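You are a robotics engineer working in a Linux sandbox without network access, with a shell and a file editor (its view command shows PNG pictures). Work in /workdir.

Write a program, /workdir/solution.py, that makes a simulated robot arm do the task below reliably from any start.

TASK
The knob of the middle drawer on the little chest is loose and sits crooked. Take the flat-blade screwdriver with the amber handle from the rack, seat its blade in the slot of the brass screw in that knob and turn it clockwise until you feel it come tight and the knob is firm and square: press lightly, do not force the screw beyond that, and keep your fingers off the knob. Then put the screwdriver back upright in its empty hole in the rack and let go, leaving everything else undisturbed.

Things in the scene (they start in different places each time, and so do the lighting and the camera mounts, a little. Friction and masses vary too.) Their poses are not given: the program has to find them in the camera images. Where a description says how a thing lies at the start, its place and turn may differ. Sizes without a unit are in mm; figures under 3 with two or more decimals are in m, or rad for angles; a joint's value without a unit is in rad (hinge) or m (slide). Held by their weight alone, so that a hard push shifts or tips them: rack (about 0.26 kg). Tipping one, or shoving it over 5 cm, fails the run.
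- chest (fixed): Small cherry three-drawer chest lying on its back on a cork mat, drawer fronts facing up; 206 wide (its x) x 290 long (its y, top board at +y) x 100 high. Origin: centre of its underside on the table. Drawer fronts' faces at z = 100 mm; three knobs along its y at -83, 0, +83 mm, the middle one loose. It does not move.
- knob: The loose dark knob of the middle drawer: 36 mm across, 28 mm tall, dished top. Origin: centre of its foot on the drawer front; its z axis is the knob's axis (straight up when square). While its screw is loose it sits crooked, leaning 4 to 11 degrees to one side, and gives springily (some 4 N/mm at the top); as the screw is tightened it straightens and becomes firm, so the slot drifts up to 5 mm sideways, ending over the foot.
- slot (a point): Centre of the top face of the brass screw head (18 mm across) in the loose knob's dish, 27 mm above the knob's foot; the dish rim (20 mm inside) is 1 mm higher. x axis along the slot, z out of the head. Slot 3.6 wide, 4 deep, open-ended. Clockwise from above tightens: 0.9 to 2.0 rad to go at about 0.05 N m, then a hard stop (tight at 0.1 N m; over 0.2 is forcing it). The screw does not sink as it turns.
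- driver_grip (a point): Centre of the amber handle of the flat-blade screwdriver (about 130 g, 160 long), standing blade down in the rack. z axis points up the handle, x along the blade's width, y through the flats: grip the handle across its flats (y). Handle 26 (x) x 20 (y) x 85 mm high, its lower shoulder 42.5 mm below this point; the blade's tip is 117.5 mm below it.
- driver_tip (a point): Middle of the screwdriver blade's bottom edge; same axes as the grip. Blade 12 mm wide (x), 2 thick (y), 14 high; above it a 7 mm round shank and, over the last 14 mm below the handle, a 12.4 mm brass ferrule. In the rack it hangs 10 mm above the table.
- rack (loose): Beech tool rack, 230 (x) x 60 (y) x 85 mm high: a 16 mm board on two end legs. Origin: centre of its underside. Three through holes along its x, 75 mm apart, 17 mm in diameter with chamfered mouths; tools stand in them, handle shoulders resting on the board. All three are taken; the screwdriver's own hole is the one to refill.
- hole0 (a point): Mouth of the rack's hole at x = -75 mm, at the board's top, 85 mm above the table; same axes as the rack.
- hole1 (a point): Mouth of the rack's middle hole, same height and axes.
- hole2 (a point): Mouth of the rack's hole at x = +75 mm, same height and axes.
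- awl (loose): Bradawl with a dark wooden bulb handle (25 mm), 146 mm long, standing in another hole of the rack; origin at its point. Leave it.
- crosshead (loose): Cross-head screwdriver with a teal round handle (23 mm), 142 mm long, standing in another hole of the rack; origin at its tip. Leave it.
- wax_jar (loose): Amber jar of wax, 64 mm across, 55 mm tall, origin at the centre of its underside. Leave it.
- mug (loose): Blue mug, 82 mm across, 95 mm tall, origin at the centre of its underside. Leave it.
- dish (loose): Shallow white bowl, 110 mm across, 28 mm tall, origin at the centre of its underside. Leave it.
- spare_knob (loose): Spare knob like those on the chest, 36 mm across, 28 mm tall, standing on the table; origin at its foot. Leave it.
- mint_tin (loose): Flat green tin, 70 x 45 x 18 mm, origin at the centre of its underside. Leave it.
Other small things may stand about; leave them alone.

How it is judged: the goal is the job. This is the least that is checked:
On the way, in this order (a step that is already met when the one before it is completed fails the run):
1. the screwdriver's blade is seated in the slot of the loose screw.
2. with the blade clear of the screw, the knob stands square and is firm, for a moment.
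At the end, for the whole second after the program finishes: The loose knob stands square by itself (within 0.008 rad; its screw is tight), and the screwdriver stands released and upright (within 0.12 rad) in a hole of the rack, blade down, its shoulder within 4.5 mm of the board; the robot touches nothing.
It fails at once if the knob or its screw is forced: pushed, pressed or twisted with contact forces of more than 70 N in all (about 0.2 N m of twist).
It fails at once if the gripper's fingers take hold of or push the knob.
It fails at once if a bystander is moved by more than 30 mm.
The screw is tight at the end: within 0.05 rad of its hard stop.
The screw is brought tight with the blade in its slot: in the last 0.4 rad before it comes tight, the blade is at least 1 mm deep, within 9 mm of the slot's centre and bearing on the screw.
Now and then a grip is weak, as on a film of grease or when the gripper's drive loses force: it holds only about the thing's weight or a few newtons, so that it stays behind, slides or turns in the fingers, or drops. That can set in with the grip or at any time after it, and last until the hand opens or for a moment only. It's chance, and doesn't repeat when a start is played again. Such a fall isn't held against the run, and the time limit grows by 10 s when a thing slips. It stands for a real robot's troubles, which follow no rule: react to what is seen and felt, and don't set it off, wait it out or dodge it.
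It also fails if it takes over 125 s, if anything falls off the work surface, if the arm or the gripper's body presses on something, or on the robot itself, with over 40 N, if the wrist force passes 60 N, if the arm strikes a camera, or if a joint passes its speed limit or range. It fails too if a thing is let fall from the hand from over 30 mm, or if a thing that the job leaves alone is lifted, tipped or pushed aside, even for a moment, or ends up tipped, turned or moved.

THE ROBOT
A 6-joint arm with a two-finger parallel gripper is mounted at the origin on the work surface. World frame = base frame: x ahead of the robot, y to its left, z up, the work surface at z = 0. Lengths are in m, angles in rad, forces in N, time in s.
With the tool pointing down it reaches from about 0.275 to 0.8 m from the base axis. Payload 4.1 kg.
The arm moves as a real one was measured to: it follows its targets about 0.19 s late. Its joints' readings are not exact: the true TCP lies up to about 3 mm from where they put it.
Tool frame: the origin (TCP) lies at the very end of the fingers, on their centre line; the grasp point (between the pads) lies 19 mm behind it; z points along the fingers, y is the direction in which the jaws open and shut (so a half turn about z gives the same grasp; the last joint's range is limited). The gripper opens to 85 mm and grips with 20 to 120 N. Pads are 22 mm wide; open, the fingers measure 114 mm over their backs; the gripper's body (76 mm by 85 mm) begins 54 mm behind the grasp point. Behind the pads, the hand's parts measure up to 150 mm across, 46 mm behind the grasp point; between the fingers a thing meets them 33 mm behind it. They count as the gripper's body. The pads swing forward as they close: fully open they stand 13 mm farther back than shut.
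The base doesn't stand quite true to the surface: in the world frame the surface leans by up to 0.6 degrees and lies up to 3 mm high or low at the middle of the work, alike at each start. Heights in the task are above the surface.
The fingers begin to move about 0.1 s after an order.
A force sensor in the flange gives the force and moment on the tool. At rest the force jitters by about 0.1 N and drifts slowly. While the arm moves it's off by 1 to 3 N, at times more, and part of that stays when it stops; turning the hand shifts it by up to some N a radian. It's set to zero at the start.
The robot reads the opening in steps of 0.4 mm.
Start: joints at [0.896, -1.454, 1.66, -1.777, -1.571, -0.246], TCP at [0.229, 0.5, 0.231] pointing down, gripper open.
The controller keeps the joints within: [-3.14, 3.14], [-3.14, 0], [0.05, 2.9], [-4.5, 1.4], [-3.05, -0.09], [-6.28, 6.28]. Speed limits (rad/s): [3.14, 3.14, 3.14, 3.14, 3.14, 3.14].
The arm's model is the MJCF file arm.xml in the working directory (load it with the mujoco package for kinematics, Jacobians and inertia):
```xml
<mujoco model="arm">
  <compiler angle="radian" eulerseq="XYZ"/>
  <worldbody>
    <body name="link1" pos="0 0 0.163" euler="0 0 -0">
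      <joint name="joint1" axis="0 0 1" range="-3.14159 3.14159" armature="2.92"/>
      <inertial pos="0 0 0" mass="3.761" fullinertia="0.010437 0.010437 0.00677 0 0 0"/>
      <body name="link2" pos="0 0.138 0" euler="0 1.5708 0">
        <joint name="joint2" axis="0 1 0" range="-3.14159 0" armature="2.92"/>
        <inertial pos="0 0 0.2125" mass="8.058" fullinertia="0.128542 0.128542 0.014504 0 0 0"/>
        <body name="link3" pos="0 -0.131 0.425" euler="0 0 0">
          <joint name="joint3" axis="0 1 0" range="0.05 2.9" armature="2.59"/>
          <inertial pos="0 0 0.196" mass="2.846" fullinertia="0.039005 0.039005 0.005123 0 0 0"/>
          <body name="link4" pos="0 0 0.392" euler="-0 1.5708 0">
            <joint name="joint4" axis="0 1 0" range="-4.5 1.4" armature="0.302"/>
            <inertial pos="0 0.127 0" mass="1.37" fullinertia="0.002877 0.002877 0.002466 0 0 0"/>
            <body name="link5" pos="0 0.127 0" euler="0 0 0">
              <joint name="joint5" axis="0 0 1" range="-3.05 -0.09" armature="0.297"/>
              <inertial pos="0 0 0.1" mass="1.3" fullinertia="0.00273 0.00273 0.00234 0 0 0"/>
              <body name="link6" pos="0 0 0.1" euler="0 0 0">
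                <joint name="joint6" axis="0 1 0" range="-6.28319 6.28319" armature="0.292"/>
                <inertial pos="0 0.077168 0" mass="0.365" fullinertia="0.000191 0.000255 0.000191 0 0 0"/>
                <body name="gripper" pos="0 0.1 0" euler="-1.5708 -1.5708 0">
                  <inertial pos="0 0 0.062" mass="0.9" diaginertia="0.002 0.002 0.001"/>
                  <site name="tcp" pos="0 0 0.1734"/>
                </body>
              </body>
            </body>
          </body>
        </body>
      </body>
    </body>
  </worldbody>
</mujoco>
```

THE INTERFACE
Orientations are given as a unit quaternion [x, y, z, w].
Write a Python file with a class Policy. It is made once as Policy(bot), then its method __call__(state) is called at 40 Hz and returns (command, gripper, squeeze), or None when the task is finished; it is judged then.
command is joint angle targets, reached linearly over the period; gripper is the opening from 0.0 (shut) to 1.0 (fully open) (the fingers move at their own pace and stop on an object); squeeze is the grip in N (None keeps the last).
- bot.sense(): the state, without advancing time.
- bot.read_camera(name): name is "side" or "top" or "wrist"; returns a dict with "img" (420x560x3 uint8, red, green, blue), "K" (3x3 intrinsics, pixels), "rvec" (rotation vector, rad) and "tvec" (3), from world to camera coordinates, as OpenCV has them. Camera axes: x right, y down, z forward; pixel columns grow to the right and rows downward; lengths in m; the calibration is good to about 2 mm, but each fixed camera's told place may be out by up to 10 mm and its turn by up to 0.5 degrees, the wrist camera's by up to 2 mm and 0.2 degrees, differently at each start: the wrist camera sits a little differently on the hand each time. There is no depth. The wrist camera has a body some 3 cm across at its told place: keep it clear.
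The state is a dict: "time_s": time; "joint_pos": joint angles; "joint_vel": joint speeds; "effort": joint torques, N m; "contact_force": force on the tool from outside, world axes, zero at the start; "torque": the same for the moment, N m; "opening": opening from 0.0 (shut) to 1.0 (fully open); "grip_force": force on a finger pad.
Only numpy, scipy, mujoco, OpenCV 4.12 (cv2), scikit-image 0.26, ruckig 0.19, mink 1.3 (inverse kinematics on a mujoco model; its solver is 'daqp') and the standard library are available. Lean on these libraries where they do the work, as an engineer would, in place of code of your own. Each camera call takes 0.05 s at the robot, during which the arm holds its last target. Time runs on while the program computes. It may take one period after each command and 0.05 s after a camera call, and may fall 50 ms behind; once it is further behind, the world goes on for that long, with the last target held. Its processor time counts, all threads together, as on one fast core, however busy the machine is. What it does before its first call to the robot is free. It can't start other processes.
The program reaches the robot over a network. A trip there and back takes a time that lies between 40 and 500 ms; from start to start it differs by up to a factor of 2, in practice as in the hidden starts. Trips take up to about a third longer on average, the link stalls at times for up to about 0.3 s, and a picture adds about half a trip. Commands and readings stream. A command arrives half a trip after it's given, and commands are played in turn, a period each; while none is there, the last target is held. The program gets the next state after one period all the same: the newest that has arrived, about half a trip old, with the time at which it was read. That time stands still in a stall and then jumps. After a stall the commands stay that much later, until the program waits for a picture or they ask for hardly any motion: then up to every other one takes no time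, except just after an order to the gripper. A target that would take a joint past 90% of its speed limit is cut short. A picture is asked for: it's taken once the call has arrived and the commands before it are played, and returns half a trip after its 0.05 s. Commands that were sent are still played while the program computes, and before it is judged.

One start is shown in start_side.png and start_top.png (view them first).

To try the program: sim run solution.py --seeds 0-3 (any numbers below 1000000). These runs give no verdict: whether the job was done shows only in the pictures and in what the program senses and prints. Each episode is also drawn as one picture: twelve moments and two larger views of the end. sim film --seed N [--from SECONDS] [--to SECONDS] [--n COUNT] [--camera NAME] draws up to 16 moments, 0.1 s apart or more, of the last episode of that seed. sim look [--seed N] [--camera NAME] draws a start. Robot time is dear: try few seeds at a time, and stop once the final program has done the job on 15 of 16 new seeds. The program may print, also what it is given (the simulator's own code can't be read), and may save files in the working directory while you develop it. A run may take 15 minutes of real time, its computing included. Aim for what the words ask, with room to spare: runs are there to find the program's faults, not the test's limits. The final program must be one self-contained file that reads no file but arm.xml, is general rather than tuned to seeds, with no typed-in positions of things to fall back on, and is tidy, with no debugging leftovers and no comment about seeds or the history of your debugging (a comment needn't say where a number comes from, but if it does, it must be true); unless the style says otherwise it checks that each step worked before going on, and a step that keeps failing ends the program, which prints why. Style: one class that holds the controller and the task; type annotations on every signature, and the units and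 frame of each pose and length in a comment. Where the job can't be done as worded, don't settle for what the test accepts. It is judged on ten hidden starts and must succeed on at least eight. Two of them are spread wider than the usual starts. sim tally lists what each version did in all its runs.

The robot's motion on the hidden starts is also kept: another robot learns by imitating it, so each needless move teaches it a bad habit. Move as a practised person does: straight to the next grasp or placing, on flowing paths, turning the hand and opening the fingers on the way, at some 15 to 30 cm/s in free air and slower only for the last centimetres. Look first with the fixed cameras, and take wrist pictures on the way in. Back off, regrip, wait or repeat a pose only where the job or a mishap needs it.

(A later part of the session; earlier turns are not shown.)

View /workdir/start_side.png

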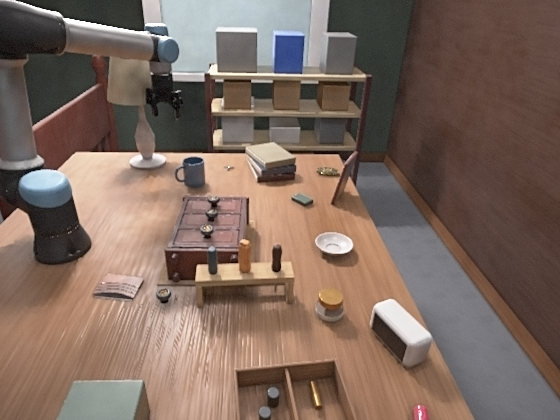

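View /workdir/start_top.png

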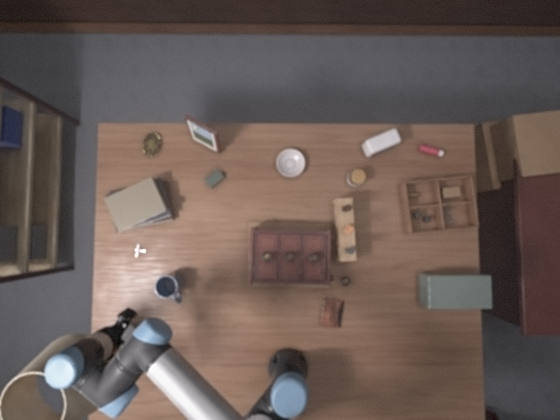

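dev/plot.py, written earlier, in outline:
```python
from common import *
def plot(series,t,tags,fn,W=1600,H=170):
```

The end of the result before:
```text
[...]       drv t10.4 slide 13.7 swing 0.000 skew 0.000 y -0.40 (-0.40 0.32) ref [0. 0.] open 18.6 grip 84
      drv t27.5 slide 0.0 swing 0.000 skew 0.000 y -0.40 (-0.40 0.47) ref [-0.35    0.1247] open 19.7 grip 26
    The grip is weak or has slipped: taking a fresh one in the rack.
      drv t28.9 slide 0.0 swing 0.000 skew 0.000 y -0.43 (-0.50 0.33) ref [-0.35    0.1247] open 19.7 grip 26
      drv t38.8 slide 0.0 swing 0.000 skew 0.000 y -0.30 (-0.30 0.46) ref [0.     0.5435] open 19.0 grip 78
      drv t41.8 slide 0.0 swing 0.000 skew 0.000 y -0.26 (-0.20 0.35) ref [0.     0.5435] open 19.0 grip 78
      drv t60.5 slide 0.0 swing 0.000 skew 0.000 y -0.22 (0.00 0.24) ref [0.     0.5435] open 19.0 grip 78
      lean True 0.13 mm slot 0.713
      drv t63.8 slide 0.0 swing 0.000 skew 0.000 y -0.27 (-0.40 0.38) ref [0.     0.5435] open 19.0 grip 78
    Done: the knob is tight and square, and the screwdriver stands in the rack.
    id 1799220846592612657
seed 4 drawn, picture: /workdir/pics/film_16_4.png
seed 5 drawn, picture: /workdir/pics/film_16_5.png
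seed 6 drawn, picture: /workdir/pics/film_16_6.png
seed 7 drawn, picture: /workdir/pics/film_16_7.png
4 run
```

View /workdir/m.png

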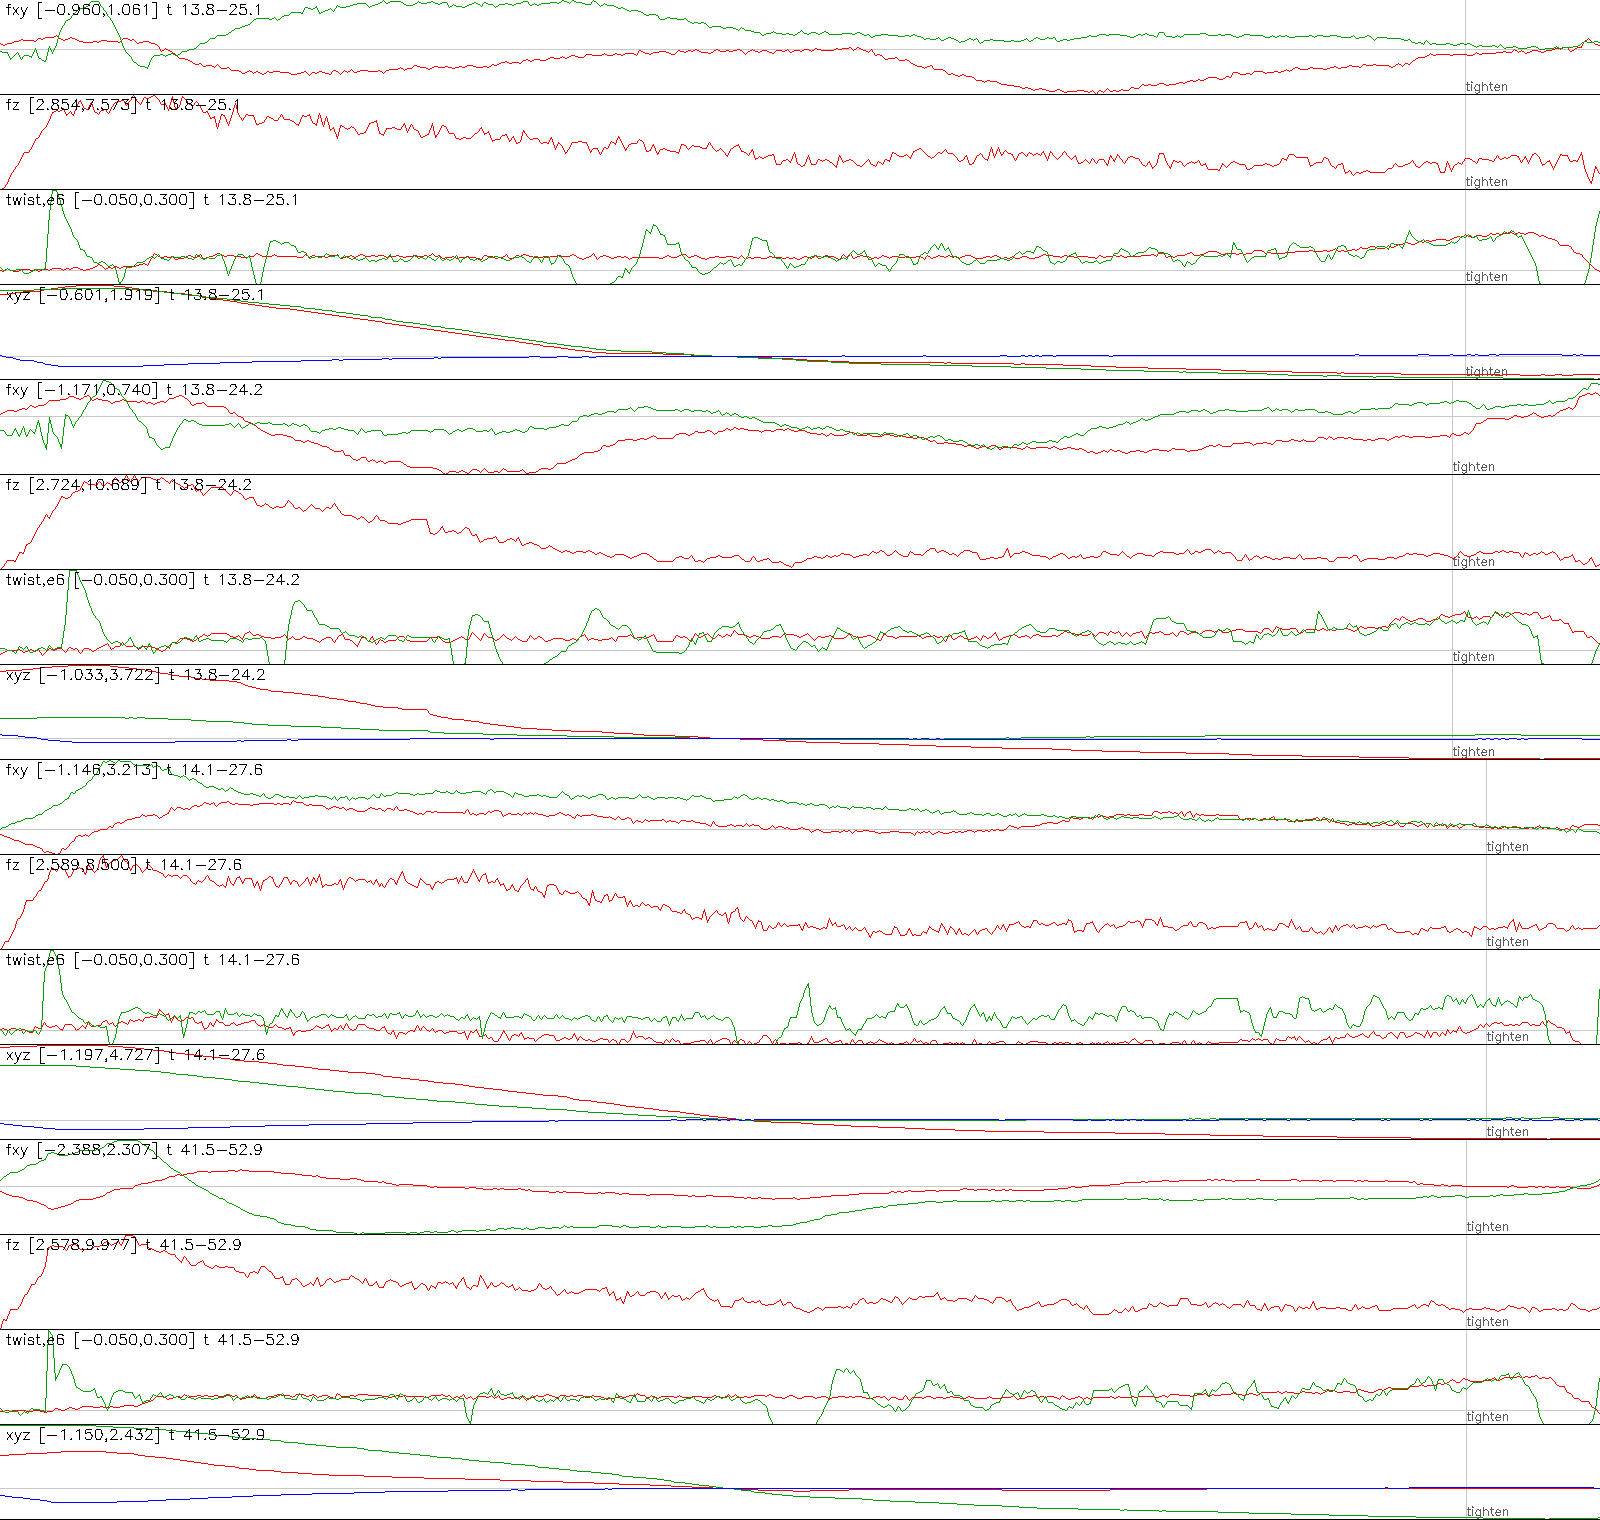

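```bash
cd /workdir/dev; cat > a11.py <<'E'
from plot import *
from scipy.ndimage import uniform_filter1d
fs=sorted(glob.glob('../data/r2*')); O=[]
for f,idx in ((fs[2],(4,5,6,7,8,9)),(fs[3],(4,5,6,7,8,9)),(fs[1],(3,4,5,6,7,8))):
    D=load(f); O.append(np.hstack([cv2.resize(D['pics'][i]['img'][150:420,230:370,::-1],None,fx=2,fy=2,interpolation=cv2.INTER_CUBIC) for i in idx]))
cv2.imwrite('../m2.png',np.vstack(O)); O=[]
D=load(fs[2]); R=np.array([fk(q) for q in D['joint_pos']])[:,:3,:3]; Ft=np.einsum('nji,nj->ni',R,D['contact_force']); Mt=np.einsum('nji,nj->ni',R,D['torque']); t=np.arange(len(Ft))/40; X=np.array(D['ex'])
O.append(plot([('Ft',Ft),('Mxy',Mt[:,:2].clip(-1,1)),('Mz',Mt[:,2]),('yaw',D['m'][:,3]),('f',X[:,:3].clip(-8,8))],t,D['tag'],'',H=150))
D=load(fs[3]);t=np.arange(len(D['p']))/40; X=np.array(D['ex'])
O.append(plot([('grip',D['grip_force']),('open',(D['opening']*85).clip(17,23)),('z',D['m'][:,2]),('F',X[:,:3].clip(-8,8))],t,D['tag'],'',H=150))
cv2.imwrite('../m.png',np.vstack(O))
E
python a11.py
```

View /workdir/m.png

View /workdir/m2.png

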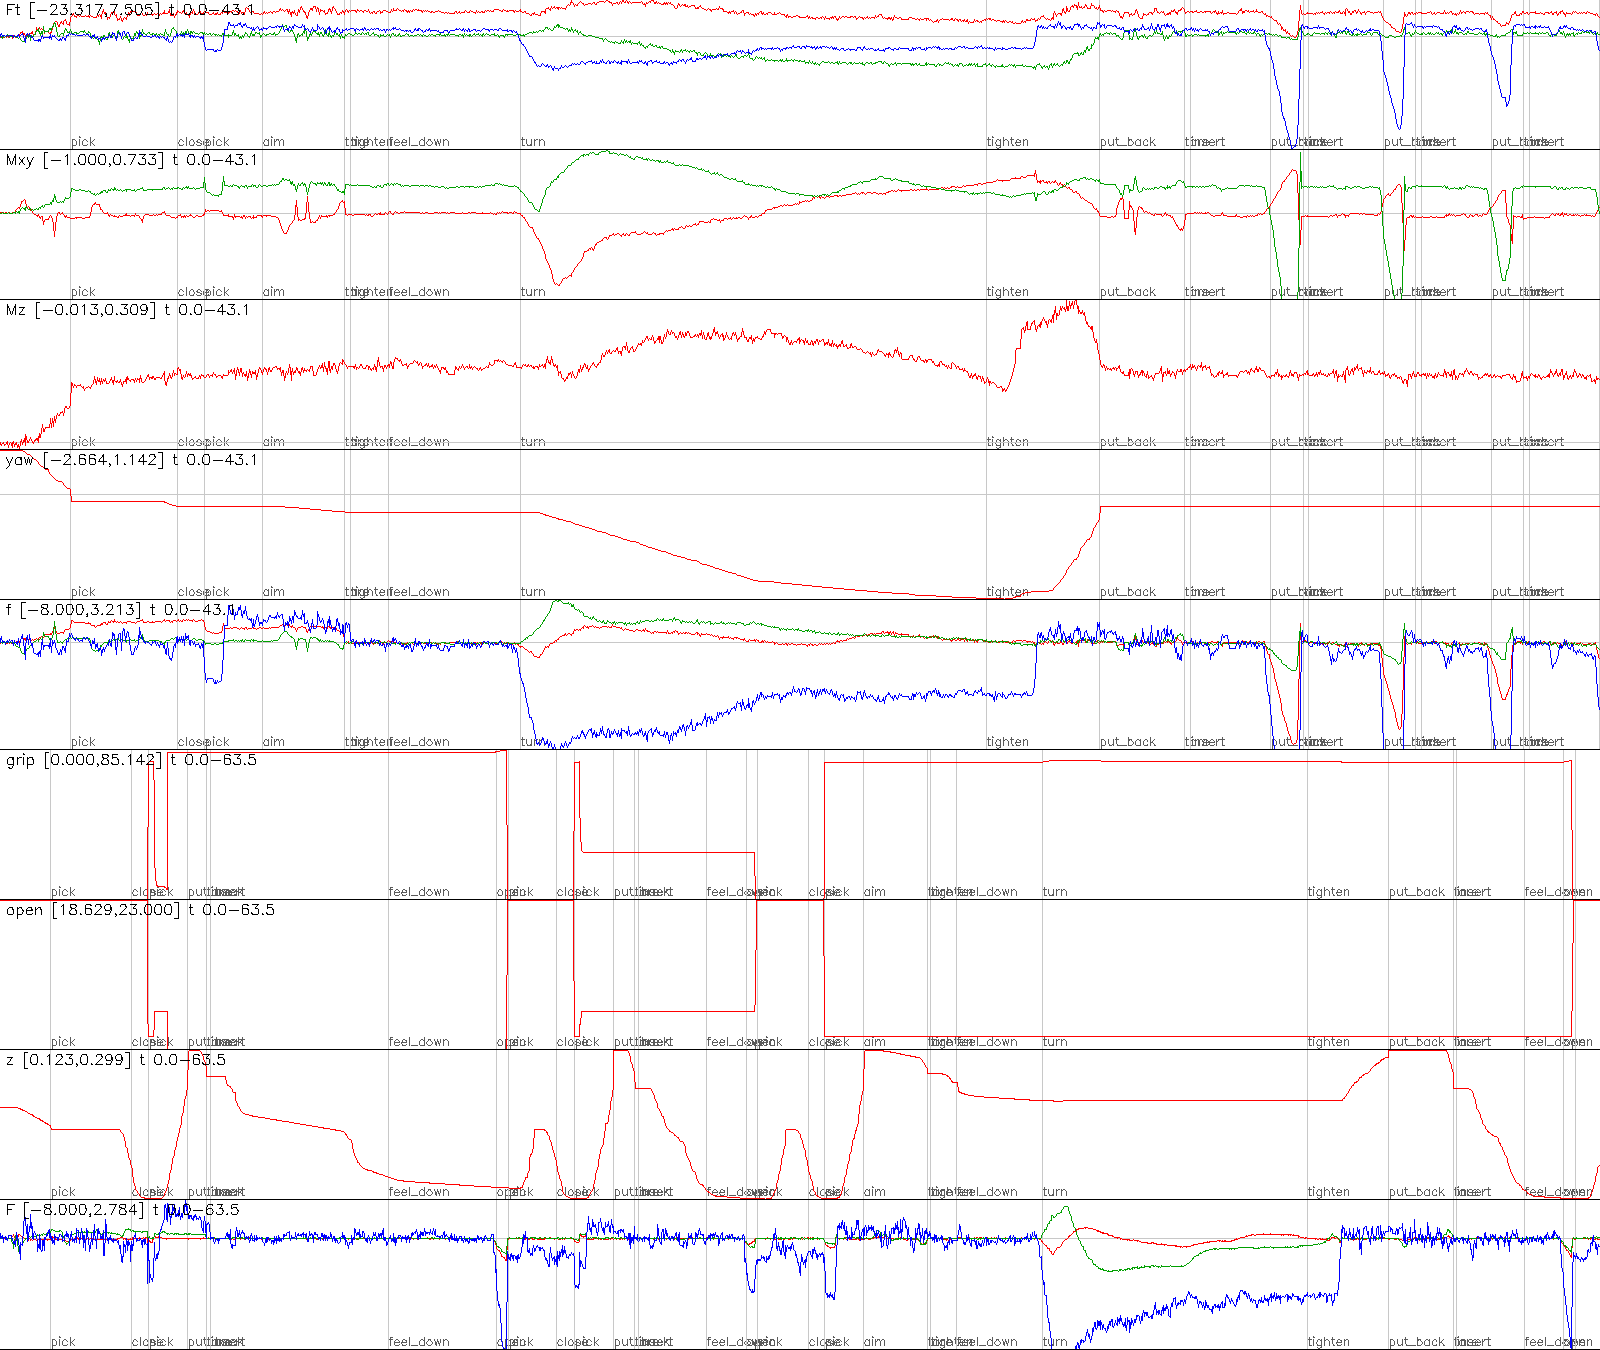

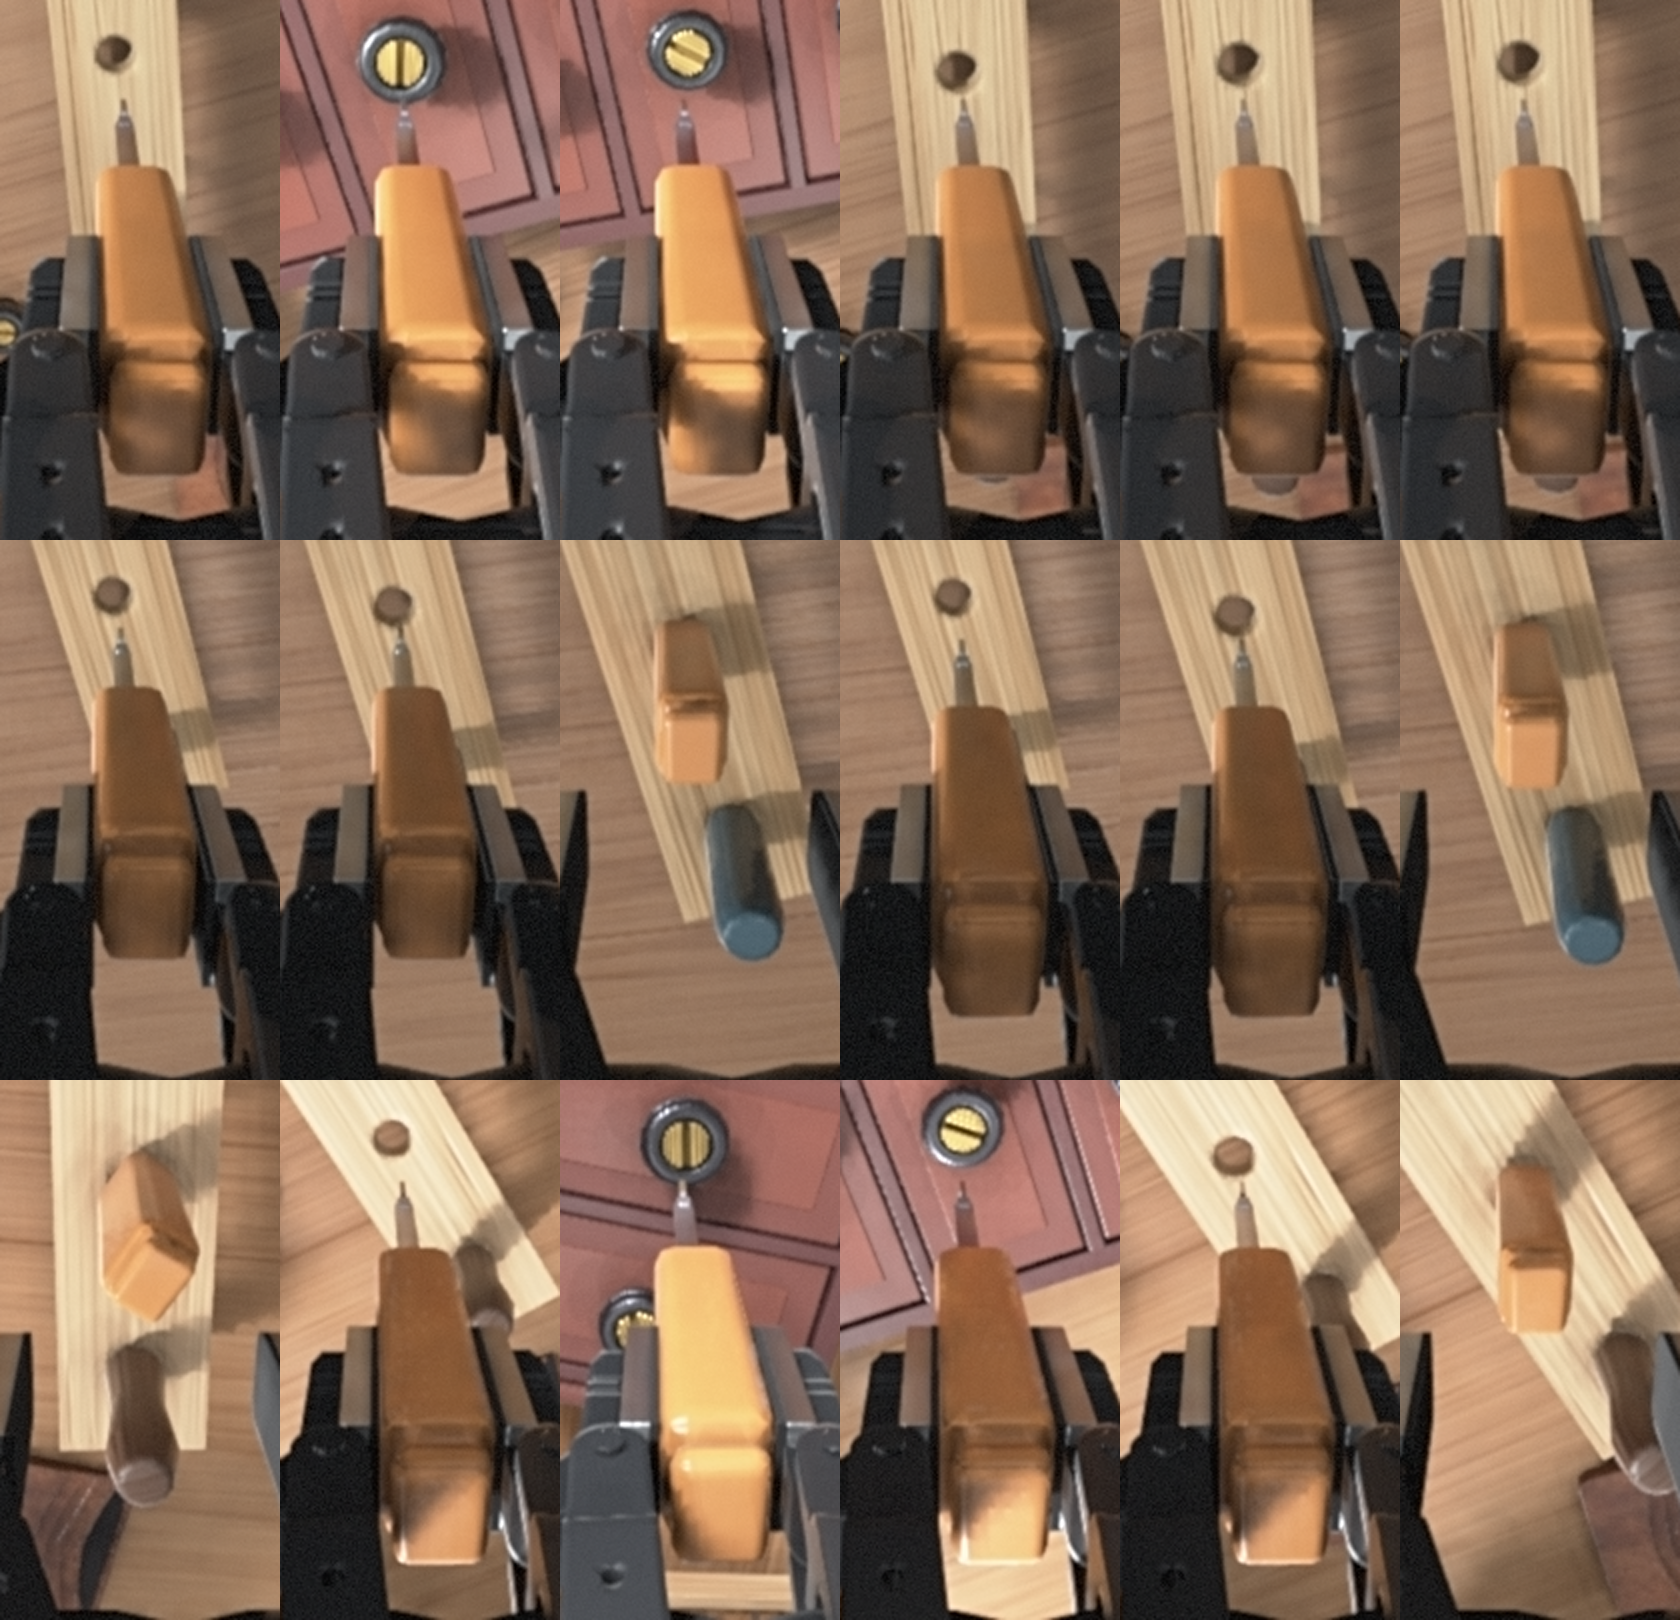

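```bash
cd /workdir/dev; cat > a12.py <<'E'
from plot import *
O=[]
for f in sorted(glob.glob('../data/r[12]*')):
    D=load(f); k=np.nonzero(D['tag']=='turn')[0]; k=np.arange(k[0],k[-1]+25); k=k[np.r_[True,np.diff(D['time_s'][k])>0]]
    t=D['time_s'][k]; e=D['effort'][k,5]; v=D['joint_vel'][k,5]; mz=D['torque'][k,2]; A=[];B=[];err=[]
    for i in range(len(k)):
        j=max(0,i-6); A.append((np.trapezoid(e[j:i+1],t[j:i+1])-.293*(v[i]-v[j]))/max(t[i]-t[j],.1))
        err.append(mz[j:i+1].mean()-A[-1]); B.append(mz[max(0,i-3):i+1].mean()-np.median(err[-24:]))
    print('peak',np.max(A[-40:]).round(3),np.max(B[-40:]).round(3),'max before',np.max(A[:-120]).round(3),np.max(B[:-120]).round(3),'min',np.min(A[100:]).round(3),np.min(B[100:]).round(3))
    O.append(plot([('eff,compl',np.c_[A,B].clip(-.02,.2)),('v',v)],t,D['tag'][k],'',H=125))
    i=np.nonzero(D['tag']=='open')[0]; print([ (D['m'][j,2]).round(4) for j in i[np.r_[True,np.diff(i)>1]]] if len(i) else '')
cv2.imwrite('../m.png',np.vstack(O))
E
python a12.py
```

View /workdir/m.png

```text
peak 0.265 0.144 max before 0.079 0.065 min 0.031 0.042

peak 0.224 0.213 max before 0.08 0.064 min 0.032 0.04

peak 0.196 0.153 max before 0.117 0.092 min 0.015 0.033
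[np.float64(0.1243)]
peak 0.151 0.139 max before 0.131 0.102 min 0.013 0.04
[np.float64(0.1243)]
peak 0.174 0.138 max before 0.118 0.083 min 0.011 0.033

peak 0.175 0.138 max before 0.121 0.085 min 0.011 0.034
[np.float64(0.1371), np.float64(0.1241), np.float64(0.1243)]
```

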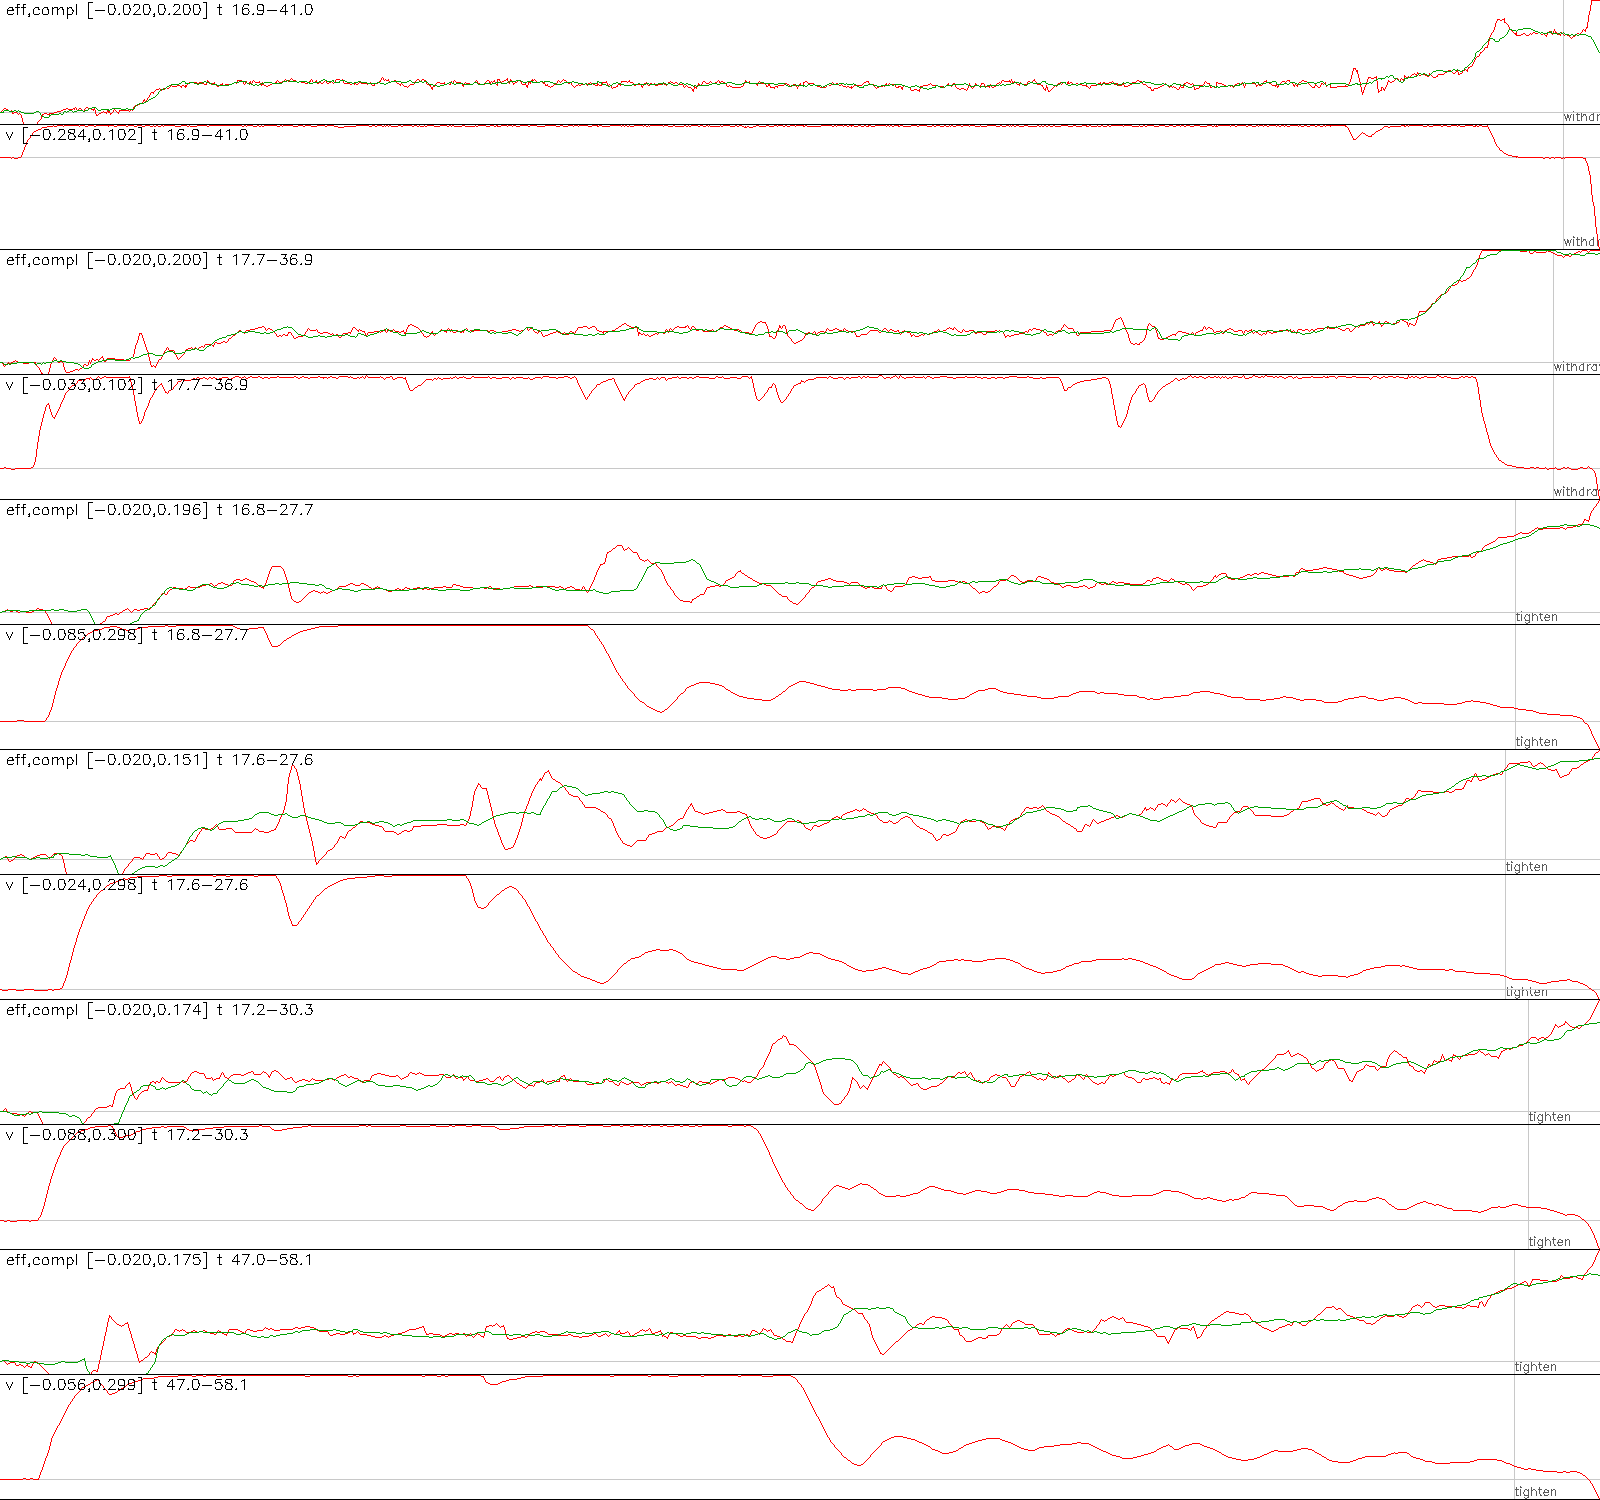

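```bash
cd /workdir/dev; cat > a13.py <<'E'
from plot import *
for f in sorted(glob.glob('../data/r[12]*')):
    D=load(f); k=np.nonzero(np.isin(D['tag'],['survey','pick','aim','put_back']))[0]; k=k[np.r_[True,np.diff(D['time_s'][k])>0]]
    t=D['time_s'][k]; e=D['effort'][k,5]; v=D['joint_vel'][k,5]; A=[]
    for i in range(6,len(k)):
        j=i-6
        if t[i]-t[j]<.25: A.append([np.trapezoid(e[j:i+1],t[j:i+1]),v[i]-v[j],np.trapezoid(v[j:i+1],t[j:i+1]),e[i]-e[j]])
    A=np.array(A); c=np.linalg.lstsq(A[:,1:],A[:,0],rcond=None)[0]; print(c,(A[:,1:]@c-A[:,0]).std()/.15)
E
python a13.py
```

```text
[ 0.2066 -0.0263 -0.0032] 0.004778921524986629
[ 0.2085 -0.0246 -0.0021] 0.00456080647801759
[ 0.2038 -0.0283 -0.0049] 0.008283240695851407
[ 0.2077 -0.0262 -0.0016] 0.004996834596188213
[ 0.2033 -0.0298 -0.0023] 0.008508536068002516
[ 0.2077 -0.0258 -0.0036] 0.004441834467236845
```

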